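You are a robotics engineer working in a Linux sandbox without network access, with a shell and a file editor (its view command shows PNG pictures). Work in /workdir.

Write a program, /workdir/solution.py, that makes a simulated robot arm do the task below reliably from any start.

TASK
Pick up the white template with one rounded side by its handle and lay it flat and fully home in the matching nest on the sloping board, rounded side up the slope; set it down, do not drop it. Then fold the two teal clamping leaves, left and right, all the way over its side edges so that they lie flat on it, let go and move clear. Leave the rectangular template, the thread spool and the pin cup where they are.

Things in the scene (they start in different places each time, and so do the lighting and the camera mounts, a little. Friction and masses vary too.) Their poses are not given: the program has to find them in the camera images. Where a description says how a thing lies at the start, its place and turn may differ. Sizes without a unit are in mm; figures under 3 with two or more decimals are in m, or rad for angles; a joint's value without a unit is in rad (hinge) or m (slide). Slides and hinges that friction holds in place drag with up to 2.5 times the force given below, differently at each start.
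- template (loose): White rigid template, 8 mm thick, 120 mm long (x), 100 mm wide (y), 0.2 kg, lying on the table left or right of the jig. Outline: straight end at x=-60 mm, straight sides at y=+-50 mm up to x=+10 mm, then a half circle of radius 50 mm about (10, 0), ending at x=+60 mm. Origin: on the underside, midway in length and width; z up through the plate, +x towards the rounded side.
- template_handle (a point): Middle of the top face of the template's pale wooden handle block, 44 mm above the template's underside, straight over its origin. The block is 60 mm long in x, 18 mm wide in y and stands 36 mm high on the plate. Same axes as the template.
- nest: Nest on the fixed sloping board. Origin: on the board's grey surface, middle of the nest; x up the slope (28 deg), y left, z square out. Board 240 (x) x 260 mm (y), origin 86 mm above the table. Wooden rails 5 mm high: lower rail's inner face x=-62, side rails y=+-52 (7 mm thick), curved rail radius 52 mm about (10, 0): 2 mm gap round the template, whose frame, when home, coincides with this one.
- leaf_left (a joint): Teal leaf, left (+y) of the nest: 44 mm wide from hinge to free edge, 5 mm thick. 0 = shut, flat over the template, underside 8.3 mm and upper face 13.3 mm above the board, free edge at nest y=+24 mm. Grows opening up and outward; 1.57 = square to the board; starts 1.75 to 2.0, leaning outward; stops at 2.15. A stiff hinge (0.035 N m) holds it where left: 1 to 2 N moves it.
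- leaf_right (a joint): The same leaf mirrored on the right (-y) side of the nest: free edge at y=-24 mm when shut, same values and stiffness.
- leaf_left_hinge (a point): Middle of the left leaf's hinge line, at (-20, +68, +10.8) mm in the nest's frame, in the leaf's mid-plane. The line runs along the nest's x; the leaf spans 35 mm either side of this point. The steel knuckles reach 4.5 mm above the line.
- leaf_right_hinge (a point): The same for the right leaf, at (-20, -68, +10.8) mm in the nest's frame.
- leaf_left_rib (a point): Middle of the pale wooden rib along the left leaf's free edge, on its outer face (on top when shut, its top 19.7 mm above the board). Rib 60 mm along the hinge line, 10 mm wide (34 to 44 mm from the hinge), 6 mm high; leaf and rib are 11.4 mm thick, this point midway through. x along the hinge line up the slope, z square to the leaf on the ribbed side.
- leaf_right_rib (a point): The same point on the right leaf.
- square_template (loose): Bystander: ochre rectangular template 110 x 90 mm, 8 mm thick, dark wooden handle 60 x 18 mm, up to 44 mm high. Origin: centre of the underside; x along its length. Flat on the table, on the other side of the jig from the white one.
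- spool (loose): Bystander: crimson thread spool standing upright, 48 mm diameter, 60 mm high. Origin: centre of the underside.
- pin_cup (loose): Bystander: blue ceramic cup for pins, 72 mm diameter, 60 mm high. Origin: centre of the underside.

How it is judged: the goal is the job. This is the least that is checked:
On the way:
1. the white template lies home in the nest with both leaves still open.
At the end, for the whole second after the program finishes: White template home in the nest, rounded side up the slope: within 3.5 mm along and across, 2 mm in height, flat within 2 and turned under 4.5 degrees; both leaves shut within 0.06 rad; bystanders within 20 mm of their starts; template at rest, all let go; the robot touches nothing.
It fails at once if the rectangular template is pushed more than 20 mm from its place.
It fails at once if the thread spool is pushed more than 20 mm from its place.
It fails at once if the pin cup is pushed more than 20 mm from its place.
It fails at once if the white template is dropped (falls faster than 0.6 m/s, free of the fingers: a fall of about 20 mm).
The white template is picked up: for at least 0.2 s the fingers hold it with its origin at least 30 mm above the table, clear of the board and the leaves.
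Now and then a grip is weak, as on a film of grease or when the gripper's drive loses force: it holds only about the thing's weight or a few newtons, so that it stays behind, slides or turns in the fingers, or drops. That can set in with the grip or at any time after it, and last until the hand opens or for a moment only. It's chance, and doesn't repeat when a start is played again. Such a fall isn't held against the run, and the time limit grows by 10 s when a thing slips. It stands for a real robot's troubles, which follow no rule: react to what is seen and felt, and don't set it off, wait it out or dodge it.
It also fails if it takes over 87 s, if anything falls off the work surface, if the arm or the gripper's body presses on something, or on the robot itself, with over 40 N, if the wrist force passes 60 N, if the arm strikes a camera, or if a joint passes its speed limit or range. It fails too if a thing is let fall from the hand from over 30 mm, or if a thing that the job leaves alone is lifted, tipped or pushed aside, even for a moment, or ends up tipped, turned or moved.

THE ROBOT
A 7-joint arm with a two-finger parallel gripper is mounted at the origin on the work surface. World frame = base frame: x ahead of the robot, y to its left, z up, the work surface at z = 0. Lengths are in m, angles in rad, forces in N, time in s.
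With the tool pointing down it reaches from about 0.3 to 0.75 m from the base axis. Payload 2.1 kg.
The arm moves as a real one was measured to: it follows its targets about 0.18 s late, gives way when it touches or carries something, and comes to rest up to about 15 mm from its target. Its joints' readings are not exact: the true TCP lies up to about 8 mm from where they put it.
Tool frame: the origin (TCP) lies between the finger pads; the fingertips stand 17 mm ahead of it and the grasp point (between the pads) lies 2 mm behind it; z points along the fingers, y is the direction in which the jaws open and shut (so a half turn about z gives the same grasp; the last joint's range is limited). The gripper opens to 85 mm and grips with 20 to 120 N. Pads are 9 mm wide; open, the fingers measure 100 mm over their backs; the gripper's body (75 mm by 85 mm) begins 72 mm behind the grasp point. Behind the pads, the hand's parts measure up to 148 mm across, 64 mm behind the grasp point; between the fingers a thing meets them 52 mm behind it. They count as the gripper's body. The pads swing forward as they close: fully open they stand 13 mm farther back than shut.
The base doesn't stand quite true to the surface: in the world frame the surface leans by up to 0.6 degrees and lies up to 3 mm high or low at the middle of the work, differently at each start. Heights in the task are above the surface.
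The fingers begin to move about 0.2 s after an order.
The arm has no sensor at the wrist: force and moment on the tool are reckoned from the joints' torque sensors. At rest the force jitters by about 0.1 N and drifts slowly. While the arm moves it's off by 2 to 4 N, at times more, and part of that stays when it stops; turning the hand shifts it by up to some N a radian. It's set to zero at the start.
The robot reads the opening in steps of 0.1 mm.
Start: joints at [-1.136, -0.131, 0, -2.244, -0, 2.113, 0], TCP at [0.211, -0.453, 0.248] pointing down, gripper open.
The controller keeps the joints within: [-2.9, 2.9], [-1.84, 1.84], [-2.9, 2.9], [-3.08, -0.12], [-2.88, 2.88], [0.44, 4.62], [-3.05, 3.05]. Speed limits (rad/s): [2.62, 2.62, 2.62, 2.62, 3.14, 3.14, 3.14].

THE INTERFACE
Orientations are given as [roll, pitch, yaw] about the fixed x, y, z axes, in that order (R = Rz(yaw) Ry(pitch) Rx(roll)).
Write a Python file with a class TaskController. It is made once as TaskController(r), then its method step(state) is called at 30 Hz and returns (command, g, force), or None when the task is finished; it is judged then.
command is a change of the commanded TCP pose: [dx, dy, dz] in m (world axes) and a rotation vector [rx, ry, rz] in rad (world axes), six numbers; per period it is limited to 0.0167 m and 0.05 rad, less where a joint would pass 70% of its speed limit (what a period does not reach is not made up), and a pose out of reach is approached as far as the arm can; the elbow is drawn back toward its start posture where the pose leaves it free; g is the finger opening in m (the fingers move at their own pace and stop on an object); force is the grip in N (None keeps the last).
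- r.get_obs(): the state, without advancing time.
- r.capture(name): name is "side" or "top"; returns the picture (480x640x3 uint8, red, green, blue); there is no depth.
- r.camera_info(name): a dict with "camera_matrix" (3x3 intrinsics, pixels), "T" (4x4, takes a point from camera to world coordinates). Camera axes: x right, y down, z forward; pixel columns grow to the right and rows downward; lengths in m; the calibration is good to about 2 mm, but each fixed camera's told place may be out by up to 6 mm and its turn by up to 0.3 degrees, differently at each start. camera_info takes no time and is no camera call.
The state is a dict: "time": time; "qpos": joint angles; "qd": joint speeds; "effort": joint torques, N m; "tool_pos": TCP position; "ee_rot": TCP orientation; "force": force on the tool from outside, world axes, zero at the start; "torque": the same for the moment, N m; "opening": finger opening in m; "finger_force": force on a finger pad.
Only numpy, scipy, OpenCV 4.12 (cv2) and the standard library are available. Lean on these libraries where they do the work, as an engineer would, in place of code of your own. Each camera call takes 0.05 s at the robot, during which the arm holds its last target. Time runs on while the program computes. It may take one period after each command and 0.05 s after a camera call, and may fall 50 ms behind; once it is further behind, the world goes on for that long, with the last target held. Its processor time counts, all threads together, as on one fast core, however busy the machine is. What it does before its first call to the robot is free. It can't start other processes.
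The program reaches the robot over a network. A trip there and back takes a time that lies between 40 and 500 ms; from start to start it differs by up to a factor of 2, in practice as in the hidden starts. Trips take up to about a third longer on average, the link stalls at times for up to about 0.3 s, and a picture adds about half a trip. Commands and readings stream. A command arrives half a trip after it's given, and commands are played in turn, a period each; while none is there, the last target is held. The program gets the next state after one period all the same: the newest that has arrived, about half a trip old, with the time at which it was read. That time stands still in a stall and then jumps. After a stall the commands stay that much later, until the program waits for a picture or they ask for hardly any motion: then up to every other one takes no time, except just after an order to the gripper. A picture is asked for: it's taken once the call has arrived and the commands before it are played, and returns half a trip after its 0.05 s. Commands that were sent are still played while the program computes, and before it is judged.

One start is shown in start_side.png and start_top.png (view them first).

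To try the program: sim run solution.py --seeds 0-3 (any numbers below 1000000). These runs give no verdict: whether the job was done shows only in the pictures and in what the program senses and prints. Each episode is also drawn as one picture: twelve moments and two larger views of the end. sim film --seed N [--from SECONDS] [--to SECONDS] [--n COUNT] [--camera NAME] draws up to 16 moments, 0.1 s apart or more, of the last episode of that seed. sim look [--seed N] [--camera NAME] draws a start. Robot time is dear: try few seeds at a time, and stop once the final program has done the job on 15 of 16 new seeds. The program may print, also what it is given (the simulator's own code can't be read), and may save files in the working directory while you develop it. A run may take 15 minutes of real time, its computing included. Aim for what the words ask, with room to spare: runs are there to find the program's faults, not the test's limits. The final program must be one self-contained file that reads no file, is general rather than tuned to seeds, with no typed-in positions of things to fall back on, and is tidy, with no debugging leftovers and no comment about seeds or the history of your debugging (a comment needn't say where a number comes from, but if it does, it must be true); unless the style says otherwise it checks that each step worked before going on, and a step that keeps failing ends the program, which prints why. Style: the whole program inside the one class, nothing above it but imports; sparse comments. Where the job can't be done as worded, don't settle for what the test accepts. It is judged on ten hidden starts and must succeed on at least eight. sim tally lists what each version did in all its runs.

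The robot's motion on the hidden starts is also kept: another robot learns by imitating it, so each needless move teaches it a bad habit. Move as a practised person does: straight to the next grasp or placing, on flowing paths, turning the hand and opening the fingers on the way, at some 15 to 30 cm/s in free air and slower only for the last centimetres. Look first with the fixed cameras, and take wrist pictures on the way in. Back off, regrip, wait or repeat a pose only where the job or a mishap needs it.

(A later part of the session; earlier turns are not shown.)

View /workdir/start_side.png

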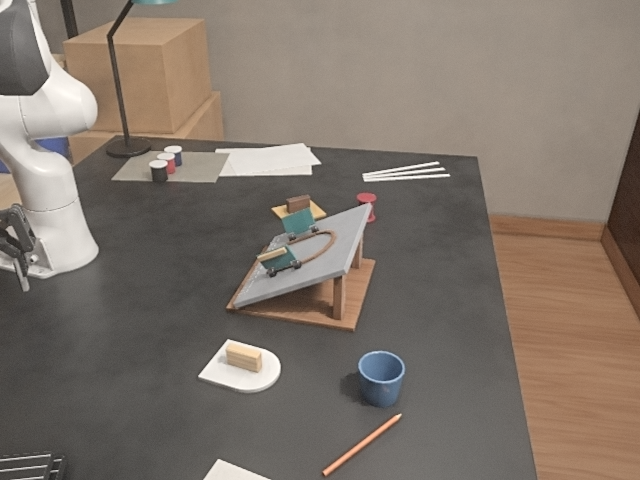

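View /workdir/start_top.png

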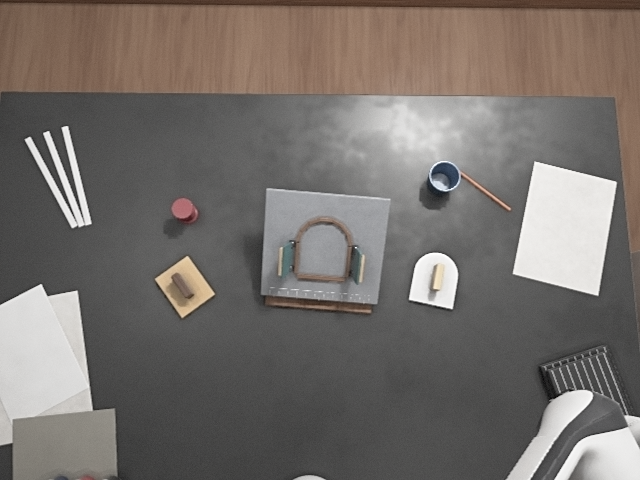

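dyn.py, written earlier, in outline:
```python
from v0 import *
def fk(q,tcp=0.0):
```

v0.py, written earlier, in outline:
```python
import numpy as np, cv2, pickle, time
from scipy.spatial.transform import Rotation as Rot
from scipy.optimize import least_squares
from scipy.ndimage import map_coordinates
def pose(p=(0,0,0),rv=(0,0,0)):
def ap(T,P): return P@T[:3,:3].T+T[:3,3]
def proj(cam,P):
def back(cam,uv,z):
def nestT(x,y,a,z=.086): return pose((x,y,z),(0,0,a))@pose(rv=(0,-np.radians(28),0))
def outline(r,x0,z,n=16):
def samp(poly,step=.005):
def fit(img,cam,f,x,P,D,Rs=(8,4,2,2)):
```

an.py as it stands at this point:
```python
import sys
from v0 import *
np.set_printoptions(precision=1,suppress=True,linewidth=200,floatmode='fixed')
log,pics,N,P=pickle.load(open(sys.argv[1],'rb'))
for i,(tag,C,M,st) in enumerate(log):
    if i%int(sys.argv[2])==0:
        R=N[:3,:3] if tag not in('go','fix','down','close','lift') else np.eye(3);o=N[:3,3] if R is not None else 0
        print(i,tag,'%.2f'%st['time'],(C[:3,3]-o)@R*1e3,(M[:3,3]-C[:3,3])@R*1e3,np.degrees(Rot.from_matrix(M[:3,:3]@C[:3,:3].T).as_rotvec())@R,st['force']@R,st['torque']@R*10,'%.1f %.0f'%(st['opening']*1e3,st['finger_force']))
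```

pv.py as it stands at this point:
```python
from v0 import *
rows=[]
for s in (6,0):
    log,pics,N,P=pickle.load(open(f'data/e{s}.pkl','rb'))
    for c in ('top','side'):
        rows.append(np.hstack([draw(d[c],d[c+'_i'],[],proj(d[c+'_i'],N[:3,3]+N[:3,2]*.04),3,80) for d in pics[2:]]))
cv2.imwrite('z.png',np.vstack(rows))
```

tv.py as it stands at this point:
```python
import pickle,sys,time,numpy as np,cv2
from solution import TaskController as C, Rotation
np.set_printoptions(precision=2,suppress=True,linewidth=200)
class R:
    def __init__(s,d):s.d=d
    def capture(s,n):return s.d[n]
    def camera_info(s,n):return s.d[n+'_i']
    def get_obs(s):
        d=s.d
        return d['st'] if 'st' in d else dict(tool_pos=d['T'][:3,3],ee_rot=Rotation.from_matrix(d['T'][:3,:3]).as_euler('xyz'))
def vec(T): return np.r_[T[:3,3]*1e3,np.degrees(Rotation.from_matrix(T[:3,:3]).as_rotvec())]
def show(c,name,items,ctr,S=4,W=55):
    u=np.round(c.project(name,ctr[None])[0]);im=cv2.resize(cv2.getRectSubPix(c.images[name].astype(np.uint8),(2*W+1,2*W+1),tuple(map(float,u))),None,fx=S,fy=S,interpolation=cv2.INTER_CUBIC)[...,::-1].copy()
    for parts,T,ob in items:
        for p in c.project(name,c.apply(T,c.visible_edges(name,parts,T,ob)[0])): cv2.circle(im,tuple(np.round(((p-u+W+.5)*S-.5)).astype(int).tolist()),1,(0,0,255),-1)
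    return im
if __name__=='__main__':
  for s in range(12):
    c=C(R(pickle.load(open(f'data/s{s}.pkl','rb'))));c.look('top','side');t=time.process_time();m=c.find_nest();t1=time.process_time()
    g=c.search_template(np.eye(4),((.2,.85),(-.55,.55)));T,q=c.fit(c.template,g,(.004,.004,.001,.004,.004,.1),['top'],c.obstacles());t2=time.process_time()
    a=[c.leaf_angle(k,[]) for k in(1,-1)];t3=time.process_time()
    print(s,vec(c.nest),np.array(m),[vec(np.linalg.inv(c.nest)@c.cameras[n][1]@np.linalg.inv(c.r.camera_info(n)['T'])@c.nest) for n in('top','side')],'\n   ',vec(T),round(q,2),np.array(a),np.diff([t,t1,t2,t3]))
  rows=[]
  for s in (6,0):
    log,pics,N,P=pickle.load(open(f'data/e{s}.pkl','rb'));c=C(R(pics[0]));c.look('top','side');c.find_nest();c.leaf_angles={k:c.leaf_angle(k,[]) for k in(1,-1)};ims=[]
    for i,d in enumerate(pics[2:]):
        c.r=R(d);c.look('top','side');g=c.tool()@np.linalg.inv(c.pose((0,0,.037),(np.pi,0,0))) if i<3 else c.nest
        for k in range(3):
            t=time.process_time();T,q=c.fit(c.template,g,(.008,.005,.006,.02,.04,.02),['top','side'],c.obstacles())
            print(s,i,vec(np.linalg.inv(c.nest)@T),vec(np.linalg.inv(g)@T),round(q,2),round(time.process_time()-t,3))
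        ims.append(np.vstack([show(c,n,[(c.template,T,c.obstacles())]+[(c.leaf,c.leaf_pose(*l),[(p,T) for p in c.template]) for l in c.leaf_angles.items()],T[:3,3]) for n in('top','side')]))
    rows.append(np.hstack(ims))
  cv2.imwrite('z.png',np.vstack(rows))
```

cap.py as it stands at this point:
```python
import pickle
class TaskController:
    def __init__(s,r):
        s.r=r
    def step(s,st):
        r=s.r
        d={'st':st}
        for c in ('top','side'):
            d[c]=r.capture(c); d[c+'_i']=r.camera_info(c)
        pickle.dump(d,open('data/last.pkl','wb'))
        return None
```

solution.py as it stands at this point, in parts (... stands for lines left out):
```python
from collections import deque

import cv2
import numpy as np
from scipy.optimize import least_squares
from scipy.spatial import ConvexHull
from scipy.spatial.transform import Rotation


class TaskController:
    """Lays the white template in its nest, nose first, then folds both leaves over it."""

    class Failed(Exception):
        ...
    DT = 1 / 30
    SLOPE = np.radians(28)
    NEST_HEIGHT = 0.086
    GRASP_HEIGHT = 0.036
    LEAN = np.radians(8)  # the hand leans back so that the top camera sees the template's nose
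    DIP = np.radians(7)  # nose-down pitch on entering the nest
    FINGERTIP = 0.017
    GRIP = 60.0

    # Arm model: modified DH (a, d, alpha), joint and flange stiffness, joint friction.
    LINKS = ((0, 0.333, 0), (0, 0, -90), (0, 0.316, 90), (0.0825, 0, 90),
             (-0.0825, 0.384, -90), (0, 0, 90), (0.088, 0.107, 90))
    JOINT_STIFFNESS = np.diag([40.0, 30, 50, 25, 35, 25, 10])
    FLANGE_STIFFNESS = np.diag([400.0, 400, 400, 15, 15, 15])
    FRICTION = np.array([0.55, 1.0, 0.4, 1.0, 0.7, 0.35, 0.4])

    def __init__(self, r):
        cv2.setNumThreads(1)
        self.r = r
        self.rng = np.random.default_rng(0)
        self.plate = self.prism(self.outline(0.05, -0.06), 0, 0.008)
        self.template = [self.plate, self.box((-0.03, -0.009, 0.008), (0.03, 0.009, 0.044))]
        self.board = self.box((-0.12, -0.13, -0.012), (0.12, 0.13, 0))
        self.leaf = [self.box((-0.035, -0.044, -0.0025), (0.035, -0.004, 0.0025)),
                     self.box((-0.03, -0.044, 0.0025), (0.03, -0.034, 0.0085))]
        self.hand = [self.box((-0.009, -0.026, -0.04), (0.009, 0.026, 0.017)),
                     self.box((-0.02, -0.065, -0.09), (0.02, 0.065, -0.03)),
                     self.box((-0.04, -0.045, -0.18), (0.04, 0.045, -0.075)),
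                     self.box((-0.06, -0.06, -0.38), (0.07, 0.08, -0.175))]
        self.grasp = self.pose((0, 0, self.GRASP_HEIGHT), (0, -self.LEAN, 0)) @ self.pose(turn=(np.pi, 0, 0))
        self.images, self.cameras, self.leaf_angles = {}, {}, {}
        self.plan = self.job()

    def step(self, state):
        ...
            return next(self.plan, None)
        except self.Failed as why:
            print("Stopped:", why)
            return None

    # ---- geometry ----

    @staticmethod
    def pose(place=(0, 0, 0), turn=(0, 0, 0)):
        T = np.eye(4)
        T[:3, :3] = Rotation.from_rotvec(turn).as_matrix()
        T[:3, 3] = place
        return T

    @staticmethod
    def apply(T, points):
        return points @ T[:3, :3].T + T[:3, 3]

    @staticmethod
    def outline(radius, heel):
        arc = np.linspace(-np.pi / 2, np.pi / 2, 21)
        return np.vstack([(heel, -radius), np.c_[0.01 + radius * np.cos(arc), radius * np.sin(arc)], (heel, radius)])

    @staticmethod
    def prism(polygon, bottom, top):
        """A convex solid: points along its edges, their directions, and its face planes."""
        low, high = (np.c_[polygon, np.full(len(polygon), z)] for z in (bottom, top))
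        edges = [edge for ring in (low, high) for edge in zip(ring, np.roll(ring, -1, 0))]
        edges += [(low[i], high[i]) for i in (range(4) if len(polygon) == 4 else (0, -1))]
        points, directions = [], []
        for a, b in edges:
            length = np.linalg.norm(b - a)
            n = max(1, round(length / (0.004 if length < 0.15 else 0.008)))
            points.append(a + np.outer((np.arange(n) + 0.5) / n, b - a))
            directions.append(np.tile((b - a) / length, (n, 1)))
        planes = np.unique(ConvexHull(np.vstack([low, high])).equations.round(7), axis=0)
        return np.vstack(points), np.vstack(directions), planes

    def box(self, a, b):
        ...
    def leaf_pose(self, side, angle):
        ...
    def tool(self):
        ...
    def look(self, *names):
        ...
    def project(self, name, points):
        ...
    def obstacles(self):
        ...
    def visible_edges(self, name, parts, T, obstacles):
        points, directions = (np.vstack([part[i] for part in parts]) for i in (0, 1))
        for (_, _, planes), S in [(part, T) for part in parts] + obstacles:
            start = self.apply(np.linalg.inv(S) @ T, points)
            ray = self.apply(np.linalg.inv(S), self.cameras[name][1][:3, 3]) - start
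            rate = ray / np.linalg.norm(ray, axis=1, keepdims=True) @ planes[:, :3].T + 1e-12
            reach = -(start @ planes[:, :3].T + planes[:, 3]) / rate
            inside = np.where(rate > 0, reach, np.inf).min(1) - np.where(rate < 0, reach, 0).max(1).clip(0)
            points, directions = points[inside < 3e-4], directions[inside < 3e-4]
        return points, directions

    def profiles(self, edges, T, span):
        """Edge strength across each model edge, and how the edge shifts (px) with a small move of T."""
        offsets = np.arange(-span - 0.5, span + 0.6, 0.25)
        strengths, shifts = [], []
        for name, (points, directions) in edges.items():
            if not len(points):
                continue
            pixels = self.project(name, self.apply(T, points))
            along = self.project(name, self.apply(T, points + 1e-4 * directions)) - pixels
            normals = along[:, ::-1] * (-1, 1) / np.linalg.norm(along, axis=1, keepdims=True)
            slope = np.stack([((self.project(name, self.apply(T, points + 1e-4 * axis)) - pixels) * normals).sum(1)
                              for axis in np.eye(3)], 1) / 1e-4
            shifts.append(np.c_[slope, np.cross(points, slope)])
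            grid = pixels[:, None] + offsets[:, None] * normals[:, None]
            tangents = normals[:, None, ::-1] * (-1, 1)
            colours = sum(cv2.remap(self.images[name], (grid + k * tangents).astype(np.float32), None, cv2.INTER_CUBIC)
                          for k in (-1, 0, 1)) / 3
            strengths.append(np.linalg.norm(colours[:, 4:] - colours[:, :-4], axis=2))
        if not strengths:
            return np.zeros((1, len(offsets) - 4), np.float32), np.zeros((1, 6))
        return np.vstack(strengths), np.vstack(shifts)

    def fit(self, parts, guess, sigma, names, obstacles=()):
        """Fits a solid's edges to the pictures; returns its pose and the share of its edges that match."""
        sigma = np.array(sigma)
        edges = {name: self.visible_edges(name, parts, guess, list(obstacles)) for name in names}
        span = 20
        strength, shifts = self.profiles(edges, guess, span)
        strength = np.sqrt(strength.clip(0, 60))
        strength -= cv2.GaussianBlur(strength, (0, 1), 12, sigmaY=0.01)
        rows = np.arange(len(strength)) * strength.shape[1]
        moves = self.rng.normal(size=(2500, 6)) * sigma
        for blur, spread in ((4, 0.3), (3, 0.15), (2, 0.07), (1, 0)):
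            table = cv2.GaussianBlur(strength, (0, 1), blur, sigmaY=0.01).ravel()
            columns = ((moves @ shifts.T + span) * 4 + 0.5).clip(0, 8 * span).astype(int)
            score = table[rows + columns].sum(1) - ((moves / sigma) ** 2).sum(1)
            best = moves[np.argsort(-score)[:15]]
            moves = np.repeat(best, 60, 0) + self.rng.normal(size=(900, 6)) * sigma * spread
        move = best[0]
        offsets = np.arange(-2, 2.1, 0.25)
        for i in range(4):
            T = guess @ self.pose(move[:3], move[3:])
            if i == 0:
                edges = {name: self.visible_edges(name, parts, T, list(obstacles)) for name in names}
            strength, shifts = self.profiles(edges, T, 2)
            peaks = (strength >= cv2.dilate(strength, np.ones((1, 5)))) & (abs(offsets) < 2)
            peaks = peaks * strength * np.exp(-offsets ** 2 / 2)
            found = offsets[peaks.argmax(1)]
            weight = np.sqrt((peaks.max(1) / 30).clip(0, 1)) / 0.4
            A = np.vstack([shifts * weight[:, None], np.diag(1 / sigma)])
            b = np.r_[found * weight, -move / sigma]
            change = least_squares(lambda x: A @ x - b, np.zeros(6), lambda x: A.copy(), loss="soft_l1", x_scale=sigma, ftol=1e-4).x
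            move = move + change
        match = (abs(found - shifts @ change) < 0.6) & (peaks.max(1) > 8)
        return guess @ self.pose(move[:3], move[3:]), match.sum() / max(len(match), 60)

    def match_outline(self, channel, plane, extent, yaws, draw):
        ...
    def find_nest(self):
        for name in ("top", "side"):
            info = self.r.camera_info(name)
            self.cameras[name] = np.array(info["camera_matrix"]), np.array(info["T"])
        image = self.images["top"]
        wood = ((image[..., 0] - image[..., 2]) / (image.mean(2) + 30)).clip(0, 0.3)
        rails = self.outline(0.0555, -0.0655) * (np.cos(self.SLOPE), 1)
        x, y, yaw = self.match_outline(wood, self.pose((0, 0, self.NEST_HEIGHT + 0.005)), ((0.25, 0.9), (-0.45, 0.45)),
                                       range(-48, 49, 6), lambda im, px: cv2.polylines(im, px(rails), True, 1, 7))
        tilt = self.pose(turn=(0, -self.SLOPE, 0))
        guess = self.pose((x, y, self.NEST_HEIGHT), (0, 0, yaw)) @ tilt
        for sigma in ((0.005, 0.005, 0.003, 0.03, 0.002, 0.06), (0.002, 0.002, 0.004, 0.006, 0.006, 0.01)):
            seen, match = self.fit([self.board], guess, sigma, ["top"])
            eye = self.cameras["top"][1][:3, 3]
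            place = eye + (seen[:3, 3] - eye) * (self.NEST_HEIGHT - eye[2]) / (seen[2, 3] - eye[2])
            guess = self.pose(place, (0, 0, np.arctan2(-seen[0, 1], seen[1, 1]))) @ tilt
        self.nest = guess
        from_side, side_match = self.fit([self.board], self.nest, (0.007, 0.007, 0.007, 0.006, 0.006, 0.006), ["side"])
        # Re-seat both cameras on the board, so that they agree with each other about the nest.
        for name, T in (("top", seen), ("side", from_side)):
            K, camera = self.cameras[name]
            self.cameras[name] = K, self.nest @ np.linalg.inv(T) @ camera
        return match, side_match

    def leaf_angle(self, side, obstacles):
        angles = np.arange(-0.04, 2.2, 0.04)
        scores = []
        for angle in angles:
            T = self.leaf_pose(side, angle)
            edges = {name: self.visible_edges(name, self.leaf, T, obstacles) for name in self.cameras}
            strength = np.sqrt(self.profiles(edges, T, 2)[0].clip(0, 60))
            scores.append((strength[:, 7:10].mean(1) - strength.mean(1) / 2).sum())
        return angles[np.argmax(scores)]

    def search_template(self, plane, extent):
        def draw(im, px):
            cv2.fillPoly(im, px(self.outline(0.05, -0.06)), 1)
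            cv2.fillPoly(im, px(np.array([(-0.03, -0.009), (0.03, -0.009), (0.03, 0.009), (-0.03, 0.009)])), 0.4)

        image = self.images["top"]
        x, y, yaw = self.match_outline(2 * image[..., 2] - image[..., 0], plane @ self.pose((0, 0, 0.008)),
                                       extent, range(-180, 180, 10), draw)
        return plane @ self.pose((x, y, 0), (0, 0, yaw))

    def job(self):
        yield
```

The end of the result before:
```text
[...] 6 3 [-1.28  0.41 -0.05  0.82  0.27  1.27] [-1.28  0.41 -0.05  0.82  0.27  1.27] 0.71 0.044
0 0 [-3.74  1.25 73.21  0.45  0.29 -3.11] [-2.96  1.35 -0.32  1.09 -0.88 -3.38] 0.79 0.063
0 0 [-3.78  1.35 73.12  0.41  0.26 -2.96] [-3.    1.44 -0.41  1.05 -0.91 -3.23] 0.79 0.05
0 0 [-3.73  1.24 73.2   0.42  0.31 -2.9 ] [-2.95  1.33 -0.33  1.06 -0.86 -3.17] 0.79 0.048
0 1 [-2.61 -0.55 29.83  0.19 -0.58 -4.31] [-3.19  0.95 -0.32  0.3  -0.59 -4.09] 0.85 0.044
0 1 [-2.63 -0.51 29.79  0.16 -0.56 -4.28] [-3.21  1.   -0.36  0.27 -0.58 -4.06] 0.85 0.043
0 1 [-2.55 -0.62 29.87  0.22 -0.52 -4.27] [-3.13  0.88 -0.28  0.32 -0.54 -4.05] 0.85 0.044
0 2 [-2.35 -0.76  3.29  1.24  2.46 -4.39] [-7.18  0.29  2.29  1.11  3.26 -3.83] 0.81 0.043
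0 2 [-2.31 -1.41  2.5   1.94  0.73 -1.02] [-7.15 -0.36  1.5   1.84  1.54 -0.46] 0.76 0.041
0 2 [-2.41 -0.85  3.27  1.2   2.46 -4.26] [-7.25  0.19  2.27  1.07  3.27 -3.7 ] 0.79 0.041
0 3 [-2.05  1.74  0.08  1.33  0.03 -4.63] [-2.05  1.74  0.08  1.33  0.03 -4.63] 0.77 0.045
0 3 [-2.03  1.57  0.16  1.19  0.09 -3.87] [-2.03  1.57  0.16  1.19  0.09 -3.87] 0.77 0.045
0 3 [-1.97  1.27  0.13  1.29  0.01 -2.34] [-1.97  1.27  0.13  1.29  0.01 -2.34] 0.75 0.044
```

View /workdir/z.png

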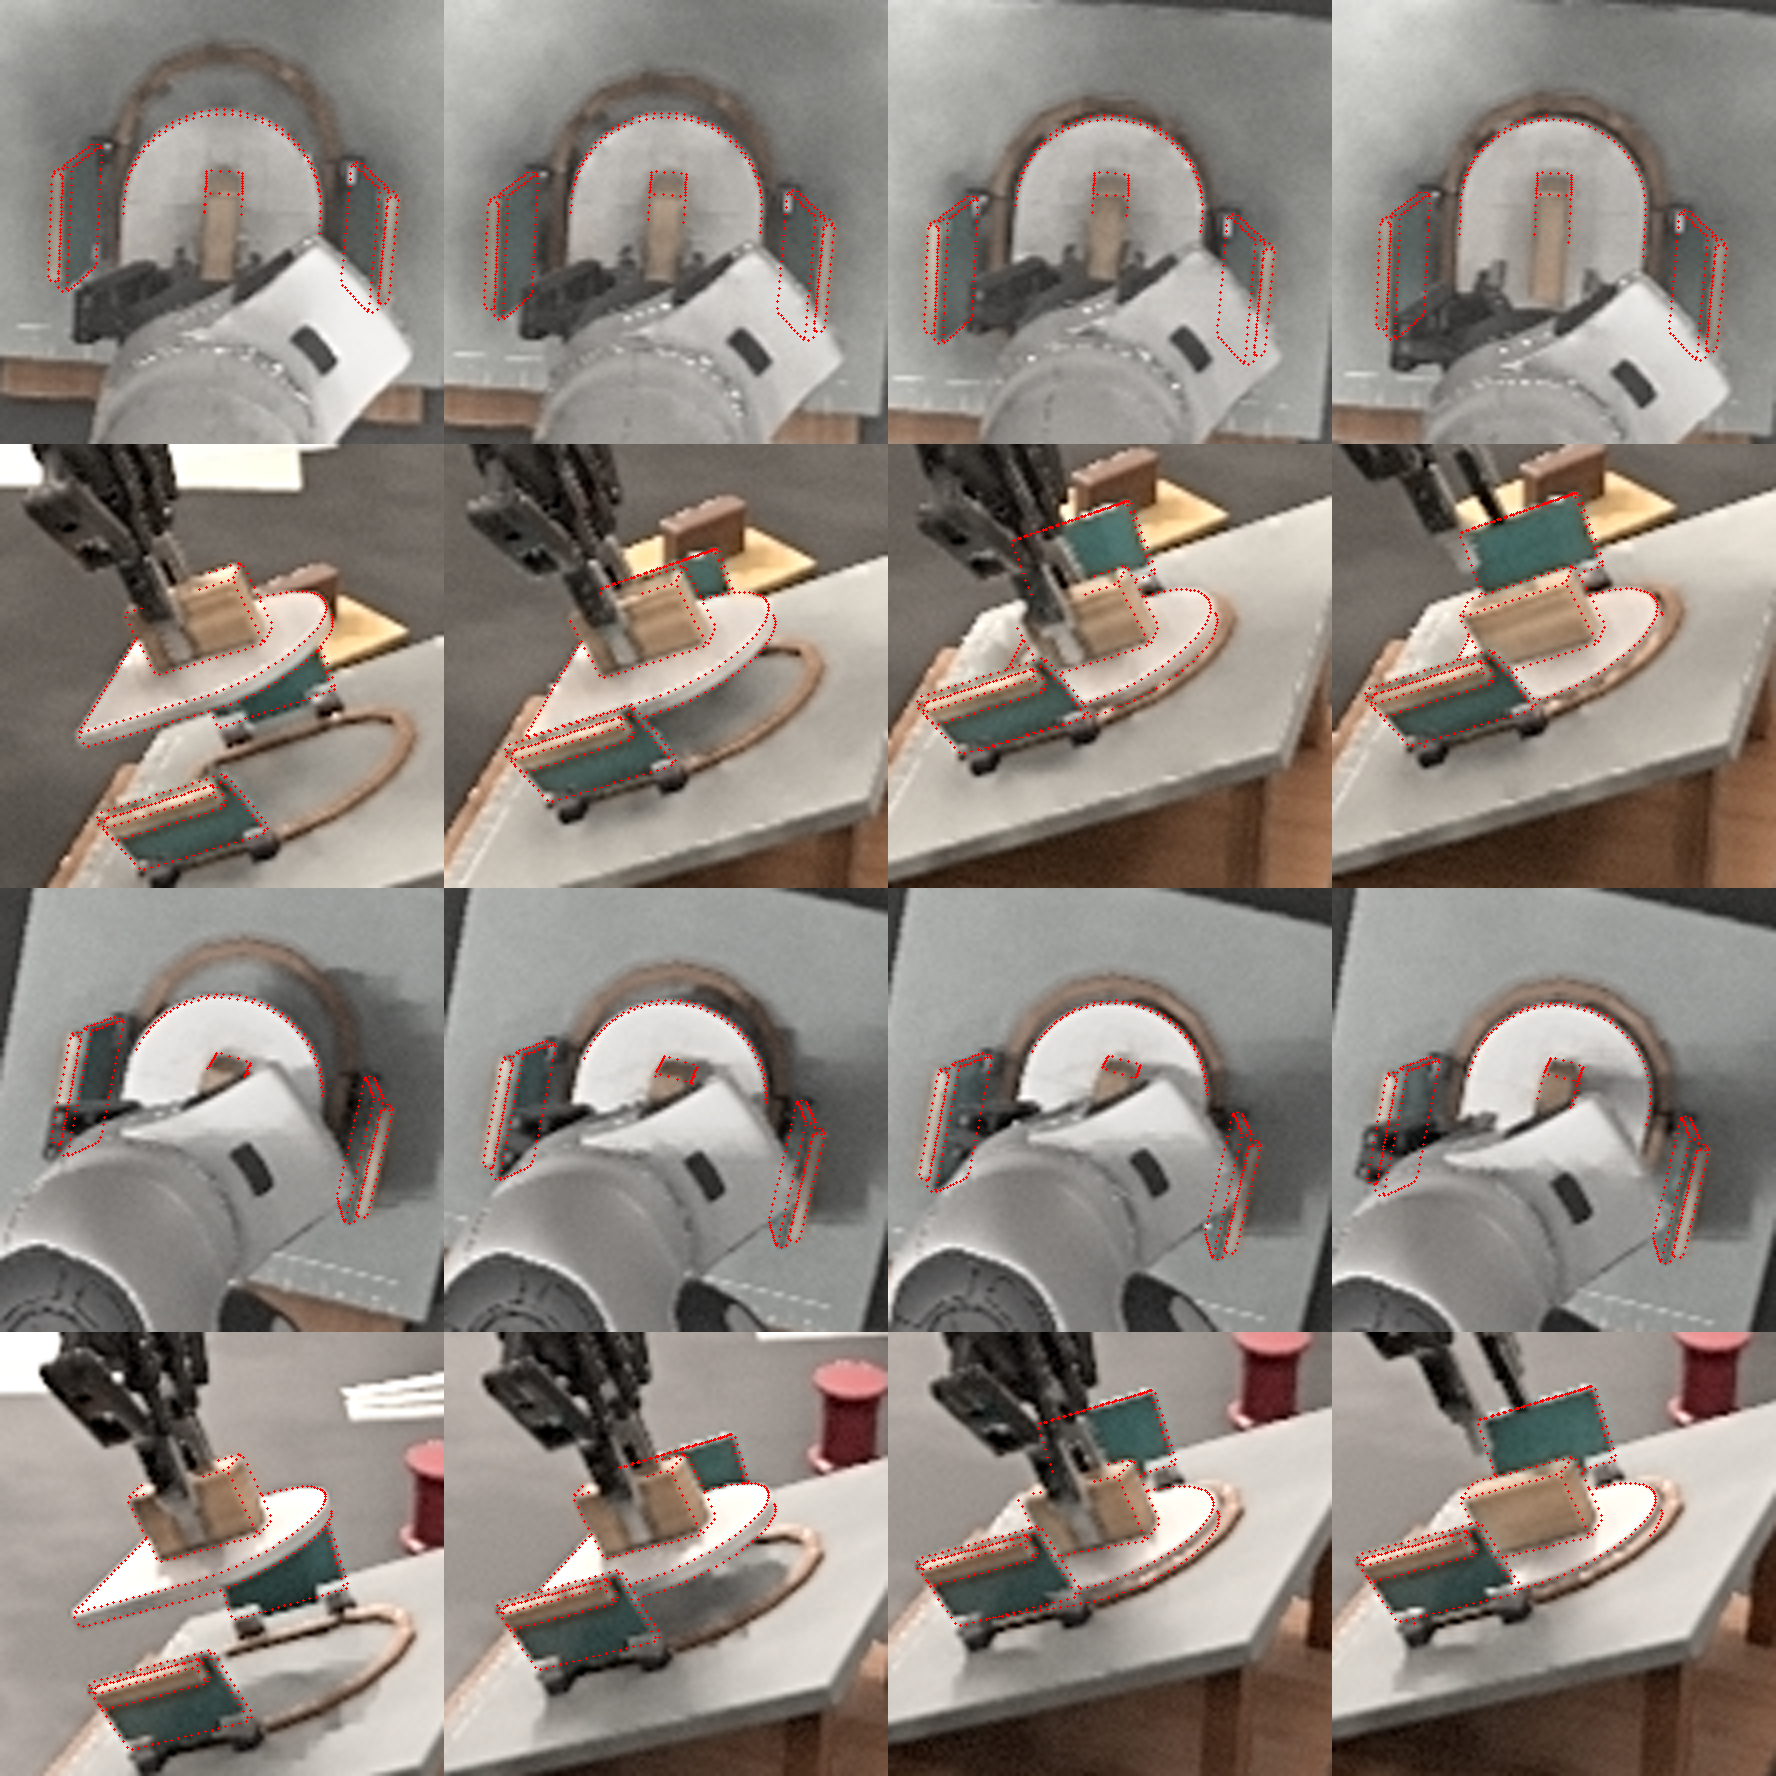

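```bash
cd /workdir; python - <<'E'
from dyn import *
for s in (6,0):
    log,pics,N,P=pickle.load(open(f'data/e{s}.pkl','rb'));q0=log[0][3]['qpos'];A=[];B=[]
    for i in range(30,640):
        q=log[i][3]['qpos'];J=fk(q,.174)[1];n=np.linalg.svd(J)[2][-1];n*=np.sign(n[0]);A.append(n*(q0-q));B.append(n@log[i+3][3]['qd'])
    A=np.array(A);B=np.array(B)
    for k in([2],[0,2],[2,4],[0,2,4,6]):
        x=np.linalg.lstsq(A[:,k],B,rcond=None)[0];print(k,x,B.std(),(B-A[:,k]@x).std())
    print(np.array([l[3]['qpos'] for l in log[::80]]))
E
python - <<'E'
s=open('solution.py').read()
a=s.index("            weight = np.sqrt((peaks");b=s.index("            move = move + change")
s=s[:a]+'''            change = np.zeros(6)
            for _ in range(5):
                weight = (peaks.max(1) / 30).clip(0, 1) / (1 + ((found - shifts @ change) / 0.5) ** 2)
                change = np.linalg.solve(shifts.T * weight @ shifts + np.diag(sigma ** -2),
                                         shifts.T @ (weight * found) - move / sigma ** 2)
'''+s[b:]
s=s.replace("from scipy.optimize import least_squares\n","")
open('solution.py','w').write(s)
E
cat > tv2.py <<'E'
from tv import *
import solution
src=open('solution.py').read()
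lin=src.replace("strengths.append(np.linalg.norm(colours[:, 4:] - colours[:, :-4], axis=2))","""colours = (colours.clip(0) / 255) ** GAM
            strengths.append(np.linalg.norm(colours[:, 4:] - colours[:, :-4], axis=2) * 255 / GAM / (colours.mean((1,2))[:,None]+.01) ** (1 - 1 / GAM))""")
sil="""        points, directions = [], []
        eye = self.apply(np.linalg.inv(T), self.cameras[name][1][:3, 3])
        for p, d, planes in parts:
            back = (abs(p @ planes[:, :3].T + planes[:, 3]) < 1e-6) @ (planes @ np.r_[eye, 1] < 0)
            if len(planes) == 6 and SIL == 1: back[:] = True
            points.append(p[back]); directions.append(d[back])
        points, directions = np.vstack(points), np.vstack(directions)
"""
for GAM,SIL in((1,0),(2.2,0),(1,2),(2.2,2),(2.2,1)):
  t=lin
  if SIL:t=t.replace("        points, directions = (np.vstack([part[i] for part in parts]) for i in (0, 1))\n",sil)
  ns=dict(GAM=GAM,SIL=SIL);exec(t,ns);C=ns['TaskController'];o=[];o2=[]
  for s in range(12):
    c=C(R(pickle.load(open(f'data/s{s}.pkl','rb'))));c.look('top','side');m=c.find_nest()
    g=c.search_template(np.eye(4),((.2,.85),(-.55,.55)));T,q=c.fit(c.template,g,(.004,.004,.01,.004,.004,.1),['top'],c.obstacles())
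    T2,q2=c.fit(c.template,T,(.004,.004,.005,.04,.04,.04),['top','side'],c.obstacles());v=vec(np.linalg.inv(T)@T2)
    o.append([*m,q,T[2,3]*1e3,q2,T2[2,3]*1e3,*v[3:]])
  print(GAM,SIL,np.mean(o,0),np.std(o,0),np.min(o,0)[:5])
  for s in (6,0):
    log,pics,N,P=pickle.load(open(f'data/e{s}.pkl','rb'));c=C(R(pics[0]));c.look('top','side');c.find_nest();c.leaf_angles={1:1.87,-1:1.87}
    for i in (0,1,3):
        c.r=R(pics[2+i]);c.look('top','side');g=c.tool()@np.linalg.inv(c.pose((0,0,.037),(np.pi,0,0))) if i<3 else c.nest
        T,q=c.fit(c.template,g,(.008,.005,.006,.02,.04,.02),['top','side'],c.obstacles());print('  ',s,i,vec(np.linalg.inv(g)@T),round(q,2))
E
OMP_NUM_THREADS=1 OPENBLAS_NUM_THREADS=1 python tv2.py
```

```text
[2] [0.55] 0.03734505714302309 0.03365374071072309
[0, 2] [-0.01  0.5 ] 0.03734505714302309 0.033626560622055206
[2, 4] [0.54 0.14] 0.03734505714302309 0.03325953531242872
[0, 2, 4, 6] [-0.04  0.39  0.24  0.03] 0.03734505714302309 0.03289598107714991
[[-1.14 -0.13 -0.   -2.24  0.    2.11  0.  ]
 [-0.83  0.26  0.16 -2.06 -0.05  2.31 -0.17]
 [-0.66  0.48  0.09 -1.83 -0.07  2.32 -0.32]
 [-0.61  0.59  0.04 -1.83 -0.04  2.4  -0.33]
 [-0.6   0.37  0.03 -1.74 -0.03  2.11 -0.34]
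 [-0.23 -0.22  0.23 -2.73  0.16  2.98 -0.09]
 [-0.23 -0.06  0.18 -2.71 -0.09  3.14  0.11]
 [-0.17 -0.05  0.12 -2.69 -0.17  3.14  0.18]
 [-0.14  0.01  0.05 -2.68 -0.31  3.18  0.28]
 [ 0.07  0.1  -0.15 -2.64 -0.27  3.24  0.29]]
[2] [0.67] 0.1117801106740704 0.04901748312984265
[0, 2] [-0.05  0.67] 0.1117801106740704 0.05303374468448531
[2, 4] [0.75 0.53] 0.1117801106740704 0.03440590477669006
[0, 2, 4, 6] [-0.    0.84 -0.07  0.65] 0.1117801106740704 0.03324834858079554
[[-1.14 -0.13  0.   -2.24  0.    2.11  0.  ]
 [-0.14 -0.12  0.58 -2.52  0.06  2.43  0.11]
 [ 0.45  0.45  0.24 -1.89 -0.15  2.33  0.08]
 [ 0.6   0.55  0.09 -1.89 -0.07  2.42  0.03]
 [ 0.63  0.31  0.05 -1.81 -0.02  2.12  0.  ]
 [ 0.21  0.   -0.19 -2.45 -0.49  2.87  0.71]
 [ 0.16  0.14 -0.18 -2.4  -0.59  2.99  0.8 ]
 [ 0.18  0.15 -0.2  -2.39 -0.59  2.99  0.8 ]
 [ 0.2   0.19 -0.23 -2.38 -0.59  3.03  0.81]
 [ 0.29  0.26 -0.33 -2.35 -0.54  3.08  0.8 ]]
1 0 [ 0.82  0.76  0.86  7.43  0.76  2.25  0.94  0.4  -0.02] [0.06 0.07 0.03 2.22 0.04 4.9  0.75 1.05 0.35] [0.77 0.65 0.82 3.22 0.68]
   6 0 [-0.28 -0.46  2.61  0.61  0.44 -0.19] 0.72
   6 1 [-0.22 -0.92  3.59  0.14  0.54 -0.2 ] 0.72
   6 3 [-1.22  0.4   0.23  0.61  0.48  0.31] 0.68
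   0 0 [-3.21  0.76 -0.9   0.66 -0.66 -0.46] 0.81
   0 1 [-3.17 -0.05 -0.51  0.23 -0.54 -1.14] 0.8
   0 3 [-2.21  0.51  0.19  0.64  0.42 -0.17] 0.72
2.2 0 [ 0.81  0.8   0.88  0.8   0.78  0.85  0.61  0.35 -0.02] [0.05 0.08 0.03 2.79 0.03 1.3  0.47 0.63 0.31] [ 0.77  0.61  0.81 -5.6   0.72]
   6 0 [-0.5  -0.38  2.44  0.57  0.21 -0.02] 0.73
   6 1 [-0.69 -0.91  3.57  0.05  0.04 -0.24] 0.68
   6 3 [-1.34  0.39  0.1   0.55  0.23  0.41] 0.72
   0 0 [-3.36  0.85 -0.85  0.52 -0.77 -0.58] 0.86
   0 1 [-3.58  0.49 -0.74  0.09 -0.56 -1.24] 0.81
   0 3 [-2.3   0.62  0.21  0.43  0.42 -0.  ] 0.77
1 2 [ 0.98  0.85  0.87  4.68  0.71  4.22  0.01  0.8  -0.01] [0.03 0.06 0.03 2.29 0.1  5.05 1.87 0.86 0.38] [ 0.89  0.7   0.82 -0.9   0.55]
   6 0 [ 0.08 -0.21 -0.54  0.88 -4.09  0.31] 0.64
   6 1 [ 0.48 -0.81  1.42  0.04 -4.49  0.3 ] 0.64
   6 3 [-0.88  0.42  1.27 -0.43 -0.7   0.25] 0.67
   0 0 [-3.01  1.11 -1.47 -0.19 -4.   -0.68] 0.64
   0 1 [-3.05  0.56 -1.83  0.43 -4.49 -0.37] 0.62
   0 3 [-1.75  0.86 -0.49  1.01 -2.3  -0.34] 0.69
2.2 2 [ 0.95  0.84  0.88 -2.1   0.69  2.93 -0.96  1.1  -0.09] [0.03 0.06 0.02 2.75 0.1  3.62 1.51 1.49 0.39] [ 0.89  0.71  0.85 -8.94  0.56]
   6 0 [-0.04 -0.12 -0.28  1.05 -4.13  0.34] 0.65
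   6 1 [-0.   -0.8   1.39 -0.05 -4.63  0.28] 0.66
   6 3 [-1.25  0.48  0.68 -0.65 -1.44  0.3 ] 0.66
   0 0 [-3.    1.28 -1.38 -0.16 -4.   -0.65] 0.64
   0 1 [-3.46  0.8  -2.09  0.3  -4.49 -0.3 ] 0.63
   0 3 [-2.06  0.99 -0.85  0.87 -1.49 -0.39] 0.7
2.2 1 [ 0.81  0.8   0.86 -3.28  0.76  0.68  0.23  0.06 -0.01] [0.05 0.08 0.04 2.62 0.04 1.78 1.12 1.   0.34] [ 0.77  0.61  0.77 -9.32  0.69]
   6 0 [-0.93 -0.42  2.92 -0.16 -0.35 -0.22] 0.83
   6 1 [-1.23 -0.84  3.59 -0.18 -0.41 -0.  ] 0.83
   6 3 [-2.28  0.49 -0.06  0.94 -1.09  0.71] 0.77
   0 0 [-4.26  0.97 -0.83  0.33 -1.04 -0.77] 0.84
   0 1 [-4.3   0.61 -0.66 -0.22 -1.05 -1.03] 0.82
   0 3 [-3.15  0.71  0.27  0.33 -0.66 -0.64] 0.74
```

```bash
cd /workdir; python - <<'E'
s=open('solution.py').read()
s=s.replace("""            strengths.append(np.linalg.norm(colours[:, 4:] - colours[:, :-4], axis=2))
""","""            light = (colours.clip(0) / 255) ** 2.2  # edges are unbiased in linear light
            gain = 116 / (light.mean((1, 2))[:, None] + 0.01) ** 0.55
            strengths.append(gain * np.linalg.norm(light[:, 4:] - light[:, :-4], axis=2))
""")
s=s.replace("""        self.images, self.cameras, self.leaf_angles = {}, {}, {}
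""","""        self.images, self.cameras = {}, {}
        self.leaf_angles = {1: 1.87, -1: 1.87}  # by side: +1 left, -1 right
        self.opening = 0.085
        self.bias, self.drag = np.zeros(6), np.zeros(7)
        self.in_contact = False
""")
s=s.replace("""    FRICTION = np.array([0.55, 1.0, 0.4, 1.0, 0.7, 0.35, 0.4])
""","""    FRICTION = np.array([0.55, 1.0, 0.4, 1.0, 0.7, 0.35, 0.4])
    ELBOW_PULL = np.array([0, 0, 0.75, 0, 0.5, 0, 0])
    TOOL_LENGTH = 0.1744
    SMOOTHING = np.hanning(17)[1:-1] / np.hanning(17).sum()
""")
s=s.replace("""    @staticmethod
    def outline(""","""    @staticmethod
    def difference(A, B):
        \"\"\"The shift and turn, in world axes, that take pose A to pose B.\"\"\"
        return np.r_[B[:3, 3] - A[:3, 3], Rotation.from_matrix(B[:3, :3] @ A[:3, :3].T).as_rotvec()]

    def moved(self, T, change):
        result = self.pose(turn=change[3:]) @ T
        result[:3, 3] = T[:3, 3] + change[:3]
        return result

    @staticmethod
    def outline(""")
s=s.replace("        return match, side_match\n","""        if min(match, side_match) < 0.4:
            raise self.Failed("the nest cannot be made out in the pictures")
""")
s=s[:s.index("    def job(self):")]+'''    def best_fit(self, guesses, sigma):
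        fits = [self.fit(self.template, guess, sigma, self.cameras, self.obstacles()) for guess in guesses]
        return max(fits, key=lambda result: result[1])

    def template_on_table(self, guess=None):
        if guess is None:
            guess = self.search_template(np.eye(4), ((0.2, 0.85), (-0.55, 0.55)))
        return self.fit(self.template, guess, (0.006, 0.006, 0.001, 0.003, 0.003, 0.1), ["top"], self.obstacles())

    def template_on_jig(self):
        guess = self.search_template(self.nest, ((-0.22, 0.2), (-0.22, 0.22)))
        tilts = ((0, 0, 0), (0.35, 0, 0), (-0.35, 0, 0), (0, 0.35, 0), (0, -0.35, 0))
        rough, _ = self.best_fit([guess @ self.pose((0, 0, 0.02 if any(t) else 0.004), t) for t in tilts],
                                 (0.008, 0.008, 0.01, 0.12, 0.12, 0.12))
        return self.best_fit([rough] * 2, (0.003, 0.003, 0.003, 0.05, 0.05, 0.05))

    def template_in_hand(self):
        \"\"\"The hand's pose in the frame of the template it holds; a slip can only be in the plane of the jaws.\"\"\"
        self.look("top", "side")
        tool = self.tool()
        T, match = self.best_fit([tool @ np.linalg.inv(self.grasp)], (0.007, 0.005, 0.005, 0.005, 0.05, 0.003))
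        if match < 0.65:
            turned = [tool @ self.pose((0, 0, 0.005), (0, pitch, 0)) @ np.linalg.inv(self.grasp)
                      for pitch in np.arange(-0.8, 0.81, 0.2)]
            rough, _ = self.best_fit(turned, (0.008, 0.005, 0.009, 0.005, 0.1, 0.003))
            T, match = self.best_fit([T, rough], (0.003, 0.003, 0.003, 0.003, 0.04, 0.003))
        return np.linalg.inv(T) @ tool if match > 0.45 else self.grasp

    def template_is_home(self):
        self.look("top", "side")
        T, match = self.best_fit([self.nest], (0.004, 0.004, 0.003, 0.03, 0.03, 0.02))
        error = abs(self.difference(np.eye(4), np.linalg.inv(self.nest) @ T))
        return match > 0.5 and (error < (0.0035, 0.003, 0.0017, 0.032, 0.032, 0.06)).all()

    # ---- motion ----

    def friction_offset(self, velocity):
        \"\"\"How far the command must lead the arm to overcome joint friction.\"\"\"
        q = self.state["qpos"]
        T, axes, origins = np.eye(4), [], []
        for (a, d, alpha), angle in zip(self.LINKS, q):
            T = T @ self.pose((a, 0, 0), (np.radians(alpha), 0, 0)) @ self.pose((0, 0, d), (0, 0, angle))
            axes.append(T[:3, 2])
            origins.append(T[:3, 3])
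        flange, J = (np.c_[np.cross(axes, T[:3, 3] + reach * T[:3, 2] - origins), axes].T for reach in (0, self.TOOL_LENGTH))
        pull = -self.ELBOW_PULL * q
        speeds = pull + np.linalg.pinv(J) @ (velocity - J @ pull)
        self.drag = (self.drag + (speeds * self.DT / 0.002).clip(-0.3, 0.3)).clip(-1, 1)
        stiffness = self.JOINT_STIFFNESS + flange.T @ self.FLANGE_STIFFNESS @ flange
        return J @ np.linalg.solve(stiffness, self.FRICTION * self.drag)

    def tick(self):
        \"\"\"One period: smooths the goal into a flowing path and keeps the arm on that path.\"\"\"
        self.goals.append(self.goal)
        target = np.tensordot(self.SMOOTHING, self.goals, 1)
        target = self.pose(target[:3, 3], Rotation.from_matrix(target[:3, :3]).as_rotvec())
        velocity = self.difference(self.path[-1], target) / self.DT
        self.path.append(target)
        if not self.in_contact and self.state["time"] > self.last_reading:
            # The lag varies, so the error is taken to the nearest pose of the recent path.
            recent, tool = np.array(self.path)[:-7], self.tool()
            errors = np.c_[recent[:, :3, 3] - tool[:3, 3], Rotation.from_matrix(recent[:, :3, :3] @ tool[:3, :3].T).as_rotvec()]
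            error = errors[np.linalg.norm(errors * (1, 1, 1, 0.1, 0.1, 0.1), axis=1).argmin()]
            pace = np.linalg.norm(recent[-1, :3, 3] - recent[-7, :3, 3]) / (6 * self.DT)
            limit = np.repeat((0.015, 0.05), 3)
            self.bias = (self.bias + 1.6 * self.DT * error / (1 + (pace / 0.12) ** 2)).clip(-limit, limit)
        self.last_reading = self.state["time"]
        change = self.difference(self.command, self.moved(target, self.bias + self.friction_offset(velocity)))
        change /= max(1, np.linalg.norm(change[:3]) / 0.016, np.linalg.norm(change[3:]) / 0.048)
        self.command = self.moved(self.command, change)
        return change, self.opening, self.GRIP

    def move(self, T, speed, until=lambda: False):
        \"\"\"Heads for T and blends into whatever follows; halts and returns True once `until` holds.\"\"\"
        start, change = self.goal, self.difference(self.goal, T)
        steps = max(1, round(max(np.linalg.norm(change[:3]) / speed, np.linalg.norm(change[3:]) / 0.9) / self.DT))
        for i in range(1, steps + 1):
            if until():
                self.halt()
                return True
            self.goal = self.moved(start, change * i / steps)
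            yield self.tick()
        return False

    def follow(self, legs, until=lambda: False):
        for T, speed in legs:
            if (yield from self.move(T, speed, until)):
                return True
        return False

    def halt(self):
        self.goal = self.path[-1]
        self.goals.extend([self.goal] * len(self.SMOOTHING))

    def wait(self, seconds, until):
        for _ in range(round(seconds / self.DT)):
            if until():
                return True
            yield self.tick()
        return False

    def arrived(self, tolerance):
        return np.linalg.norm(self.state["tool_pos"] - self.goal[:3, 3]) < tolerance

    def at_rest(self):
        return self.arrived(0.015) and abs(self.state["qd"]).max() < 0.07

    def pushed_back(self, direction, force):
        before = self.state["force"] @ direction
        return lambda: self.state["force"] @ direction - before > force

    def hand_empty(self):
        return self.state["opening"] < 0.008

    # ---- the job ----

    def pick(self, template):
        \"\"\"Grips the handle; False if the fingers did not close on it.\"\"\"
        def above(height):
            return template @ self.pose((0, 0, height)) @ self.grasp

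        if template[2, 2] < 0.6 or template[0, 0] < -0.75:
            raise self.Failed("the template lies so that its handle cannot be gripped")
        self.opening = 0.054
        way = self.goal[:3, 3] - above(0.07)[:3, 3]
        if np.linalg.norm(way[:2]) > 0.1:
            via = self.moved(above(0.07), 0.06 / np.linalg.norm(way[:2]) * self.difference(above(0.07), self.goal))
            via[2, 3] = max(via[2, 3], 0.175)
            yield from self.move(via, 0.28)
        yield from self.move(above(0.07), 0.2)
        yield from self.move(above(0.03), 0.12)
        blocked = self.pushed_back(template[:3, 2], 12)
        yield from self.move(above(0), 0.06, blocked)
        yield from self.wait(1.2, lambda: self.arrived(0.005) or blocked())
        if (self.state["tool_pos"] - above(0)[:3, 3]) @ template[:3, 2] > 0.014:
            return False
        self.in_contact, self.opening = True, 0.0
        yield from self.wait(1.5, lambda: self.hand_empty() or self.state["opening"] < 0.024 and self.state["finger_force"] > 30)
        self.in_contact = False
        return 0.01 < self.state["opening"] < 0.024

    def carry(self, template):
        \"\"\"Lifts the template over the leaves to above the nest; False if it was lost on the way.\"\"\"
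        hover = self.nest @ self.pose((-0.004, 0, 0.085), (0, self.DIP, 0))
        x, y, _ = self.apply(np.linalg.inv(self.nest), template[:3, 3] + (0, 0, 0.15))
        if abs(y) > 0.16 or template[2, 3] < 0.02:
            lifted = self.pose((0, 0, 0.08)) @ template
            beside = self.moved(lifted, 0.45 * self.difference(lifted, hover))
            beside[:3, 3] = self.apply(self.nest, np.array((np.clip(x, -0.06, 0), np.clip(y, -0.22, 0.22), 0.09)))
            legs = [(self.pose((0, 0, 0.015)) @ template, 0.1), (lifted, 0.2), (beside, 0.25), (hover, 0.25)]
        else:
            height = self.apply(np.linalg.inv(self.nest), template[:3, 3])[2]
            legs = [(self.pose(self.nest[:3, 2] * max(0.085 - height, 0.03)) @ template, 0.12), (hover, 0.15)]
        if not (yield from self.follow([(T @ self.grasp, speed) for T, speed in legs], self.hand_empty)):
            yield from self.wait(1.5, lambda: self.at_rest() or self.hand_empty())
        return not self.hand_empty()

    def seat(self, hold):
        \"\"\"Nose down into the nest, forward until the curved rail centres it, then heel down; True if it sank home.\"\"\"
        slip = Rotation.from_matrix(hold[:3, :3] @ self.grasp[:3, :3].T).as_rotvec()[1]
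        excess = slip - np.clip(slip, -0.25, 0.25)  # the board turns a badly slipped template back

        def nose_at(x, z, pitch):
            T = self.nest @ self.pose((x, 0, z), (0, pitch, 0)) @ self.pose((-0.06, 0, 0)) @ hold
            return self.moved(T, np.r_[0, 0, 0, -excess * self.nest[:3, 1]])

        normal = self.nest[:3, 2]
        if (yield from self.follow([(nose_at(0.053, 0.045, self.DIP), 0.12), (nose_at(0.053, 0.018, self.DIP), 0.07),
                                    (nose_at(0.054, 0.002, self.DIP), 0.04)], self.hand_empty)):
            return False
        pressed, jammed = self.pushed_back(normal, 7), self.pushed_back(normal, 22)
        self.in_contact = True
        yield from self.follow([(nose_at(0.057, -0.002, self.DIP), 0.03), (nose_at(0.066, -0.002, self.DIP), 0.025),
                                (nose_at(0.063, -0.003, 0), 0.02), (nose_at(0.06, -0.005, 0), 0.02)], jammed)
        yield from self.wait(0.4, jammed)
        yield from self.move(nose_at(0.06, -0.025, 0), 0.02, pressed)
        height = (self.state["tool_pos"] - nose_at(0.06, 0, 0)[:3, 3]) @ normal
        return height < 0.002

    def place(self):
        \"\"\"Sets the template down in the nest and lets go of it.\"\"\"
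        for attempt in range(3):
            hold = self.template_in_hand()
            if (yield from self.seat(hold)) or self.hand_empty() or attempt == 2:
                break
            yield from self.move(self.nest @ self.pose((-0.004, 0, 0.05), (0, self.DIP, 0)) @ hold, 0.08)
            self.in_contact = False
            yield from self.wait(1.5, self.at_rest)
        # The jaws centre the handle, which tells how far off the arm reads across the nest.
        self.across = hold[1, 3]
        yield from self.release(self.nest[:3, 2])

    def release(self, normal):
        self.opening = 0.042
        slack = (self.state["tool_pos"] - self.goal[:3, 3]) @ normal
        yield from self.move(self.pose(normal * np.clip(slack - 0.002, 0, 0.02)) @ self.goal, 0.05)
        if not (yield from self.wait(2, lambda: self.state["opening"] > 0.028)):
            raise self.Failed("the fingers do not open")

    def fingertip_at(self, y, z, x=-0.02):
        T = self.nest @ self.pose((x, y + self.across, z))
        T[:3, :3] = T[:3, :3] @ self.grasp[:3, :3]
        return T @ self.pose((0, 0, -self.FINGERTIP))

    def go_outside(self, side):
        \"\"\"Takes the fingertips up over the handle and the leaf, shutting them on the way.\"\"\"
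        y = self.apply(np.linalg.inv(self.nest), self.goal[:3, 3])[1] - self.across
        yield from self.move(self.fingertip_at(y, 0.066, -0.012), 0.15)
        self.in_contact = False
        yield from self.move(self.fingertip_at(side * 0.045, 0.078), 0.2)
        self.opening = 0.0
        yield from self.move(self.fingertip_at(side * 0.112, 0.074), 0.2)

    def fold(self, side):
        \"\"\"Sweeps the leaf over with the shut fingertips and presses on its rib until it is felt to stop.\"\"\"
        sweep = ((0.114, 0.038, 0.12), (0.06, 0.036, 0.1), (0.042, 0.033, 0.07), (0.034, 0.026, 0.05))
        pressed = self.pushed_back(self.nest[:3, 2], 9)
        yield from self.follow([(self.fingertip_at(side * y, z), speed) for y, z, speed in sweep])
        self.in_contact = True
        return (yield from self.move(self.fingertip_at(side * 0.033, -0.015), 0.025, pressed))

    def find_again(self, last):
        \"\"\"After a mishap: lets go, rises and finds where the template lies now.\"\"\"
        self.opening = 0.054
        yield from self.wait(1.5, lambda: self.state["opening"] > 0.035)
        clear = self.goal.copy()
        if self.goal[2, 3] < last[2, 3] + 0.1:
            clear[:3, 3] += 0.06 * last[:3, 2]
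        yield from self.move(clear, 0.15)
        self.in_contact = False
        yield from self.wait(1.5, self.at_rest)
        self.look("top", "side")
        if last[2, 3] < 0.02:
            template, match = self.template_on_table(last)
        else:
            template, match = self.best_fit([last] * 3, (0.006, 0.006, 0.005, 0.08, 0.08, 0.06))
        if match > 0.7:
            return template
        bearing = np.arctan2(clear[1, 3], clear[0, 3])
        yield from self.follow([(self.pose((0, 0, max(0.2 - clear[2, 3], 0))) @ clear, 0.2),
                                (self.pose(turn=(0, 0, bearing)) @ self.pose((0.34, 0, 0.2)) @ self.grasp, 0.25)])
        yield from self.wait(1.5, self.at_rest)
        self.look("top", "side")
        template, match = self.template_on_table()
        if match < 0.75:
            template, match = max((template, match), self.template_on_jig(), key=lambda result: result[1])
        if match < 0.5:
            raise self.Failed("the template was lost and cannot be found again")
        return template

    def job(self):
        self.goal = self.command = self.tool()
        self.goals = deque([self.goal] * len(self.SMOOTHING), len(self.SMOOTHING))
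        self.path = deque([self.goal] * 20, 20)
        self.last_reading = self.state["time"]
        self.look("top", "side")
        self.find_nest()
        template, match = self.template_on_table()
        if match < 0.5:
            raise self.Failed("the white template cannot be found")

        for attempt in range(5):
            if attempt:
                template = yield from self.find_again(template)
            if (yield from self.pick(template)) and (yield from self.carry(template)):
                yield from self.place()
                yield from self.go_outside(1)
                yield from self.wait(0.8, lambda: self.arrived(0.012))
                if self.template_is_home():
                    break
                template = self.nest
        else:
            raise self.Failed("the template could not be laid home in the nest")

        sides = [1, -1]
        for attempt in range(3):
            for side in sides:
                if attempt or side < 0:
                    yield from self.go_outside(side)
                if (yield from self.fold(side)):
                    self.leaf_angles[side] = 0
            yield from self.move(self.fingertip_at(side * 0.033, 0.06), 0.15)
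            self.in_contact = False
            yield from self.move(self.fingertip_at(side * 0.033, 0.14, -0.08), 0.22)
            yield from self.wait(1.5, self.at_rest)
            if not self.template_is_home():
                raise self.Failed("the template shifted while the leaves were folded")
            sides = [side for side in (-1, 1) if self.leaf_angles[side] or not self.leaf_is_shut(side)]
            if not sides:
                print("Done: the template is home and both leaves are shut.")
                return
        raise self.Failed("a leaf does not shut")
'''
a=s.index("    def leaf_angle(");b=s.index("    def search_template")
s=s[:a]+'''    def leaf_is_shut(self, side):
        others = [(part, self.nest) for part in self.template] + [(part, self.tool()) for part in self.hand]
        shut = self.leaf_pose(side, 0)
        T, match = self.fit(self.leaf, shut, (0.001, 0.0005, 0.0005, 0.15, 0.003, 0.003), self.cameras, others)
        return match > 0.4 and np.linalg.norm(self.difference(shut, T)[3:]) < 0.1

'''+s[b:]
open('solution.py','w').write(s)
E
cat > dbg.py <<'E'

import pickle as _pk, time as _tm
_B=TaskController
np.set_printoptions(precision=1,suppress=True,linewidth=200,floatmode='fixed')
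def _v(T): return np.r_[T[:3,3]*1e3,np.degrees(Rotation.from_matrix(T[:3,:3]).as_rotvec())]
class TaskController(_B):
    def __init__(s,r):
        s.log=[];s.pics=[];s.tag='';s.lines=[];s.fits=[];super().__init__(r)
    def P(s,*a): print('%.1f'%s.state['time'],*a)
    def step(s,st):
        o=super().step(st)
        if o is None: _pk.dump(dict(log=s.log,pics=s.pics,nest=getattr(s,'nest',None),fits=s.fits),open('data/last.pkl','wb'))
        else:
            s.log.append((s.tag,s.path[-1],s.tool(),st,s.command,s.bias.copy()))
            o=s.fault(o)
        return o
    def fault(s,o): return o
    def look(s,*n):
        super().look(*n);d={k:s.images[k].astype(np.uint8) for k in n};d.update({k+'_i':s.r.camera_info(k) for k in n});d['st']=s.state;d['leaves']=dict(s.leaf_angles);s.pics.append(d)
    def best_fit(s,g,sg):
        T,m=super().best_fit(g,sg);s.P('  fit',len(g),_v(np.linalg.inv(s.nest)@T),'%.2f'%m);s.fits.append((len(s.pics)-1,T));return T,m
    def fit(s,parts,g,*a):
        T,m=super().fit(parts,g,*a)
        if parts is s.leaf:s.P('  leaf',_v(np.linalg.inv(g)@T),'%.2f'%m)
        elif parts is s.template and a[1]==['top']:s.P('  table',_v(T),'%.2f'%m)
        return T,m
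def _wrap(n):
    def f(s,*a):
        s.tag=n;r=yield from getattr(_B,n)(s,*a)
        if n=='seat': s.P(n,r,'hold',_v(s.grasp@np.linalg.inv(a[0])),'fk',_v(np.linalg.inv(s.nest)@s.tool()@np.linalg.inv(a[0])),s.state['force']@s.nest[:3,:3])
        elif n=='fold': s.P(n,r,_v(np.linalg.inv(s.nest)@s.tool()@s.pose((0,0,.017)))[:3])
        elif n=='pick': s.P(n,r,_v(np.linalg.inv(a[0])@s.tool()@np.linalg.inv(s.grasp)),s.state['opening'],'%.0f'%s.state['finger_force'])
        elif n in('carry','find_again'): s.P(n,r if n=='carry' else _v(r),s.state['opening'],'%.0f'%s.state['finger_force'])
        return r
    setattr(TaskController,n,f)
for _n in('pick','carry','seat','release','go_outside','fold','find_again'):_wrap(_n)
E
cat > go.sh <<'E'
cat solution.py dbg.py $X > dev.py
for s in "$@"; do rm -f data/last.pkl; sim run dev.py --seeds $s | grep -v '^1 run\|printed:'; mv data/last.pkl data/r$s.pkl; done
E
cat > an.py <<'E'
import sys
from v0 import *
np.set_printoptions(precision=1,suppress=True,linewidth=200,floatmode='fixed')
d=pickle.load(open(f'data/r{sys.argv[1]}.pkl','rb'));N=d['nest'];a,b=map(float,sys.argv[3:5])
for i,(tag,C,M,st,cmd,bias) in enumerate(d['log']):
    if i%int(sys.argv[2])==0 and a<=st['time']<=b:
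        R=N[:3,:3] if tag!='pick' else np.eye(3);o=N[:3,3]*(tag!='pick')
        print(tag[:5],'%.2f'%st['time'],(C[:3,3]-o)@R*1e3,(M[:3,3]-o)@R*1e3,np.degrees(Rot.from_matrix(M[:3,:3]@C[:3,:3].T).as_rotvec())@R,'b',bias[:3]@R*1e3,'F',st['force']@R,'%.1f %.0f'%(st['opening']*1e3,st['finger_force']))
E
bash go.sh 6; python an.py 6 4 2 30
```

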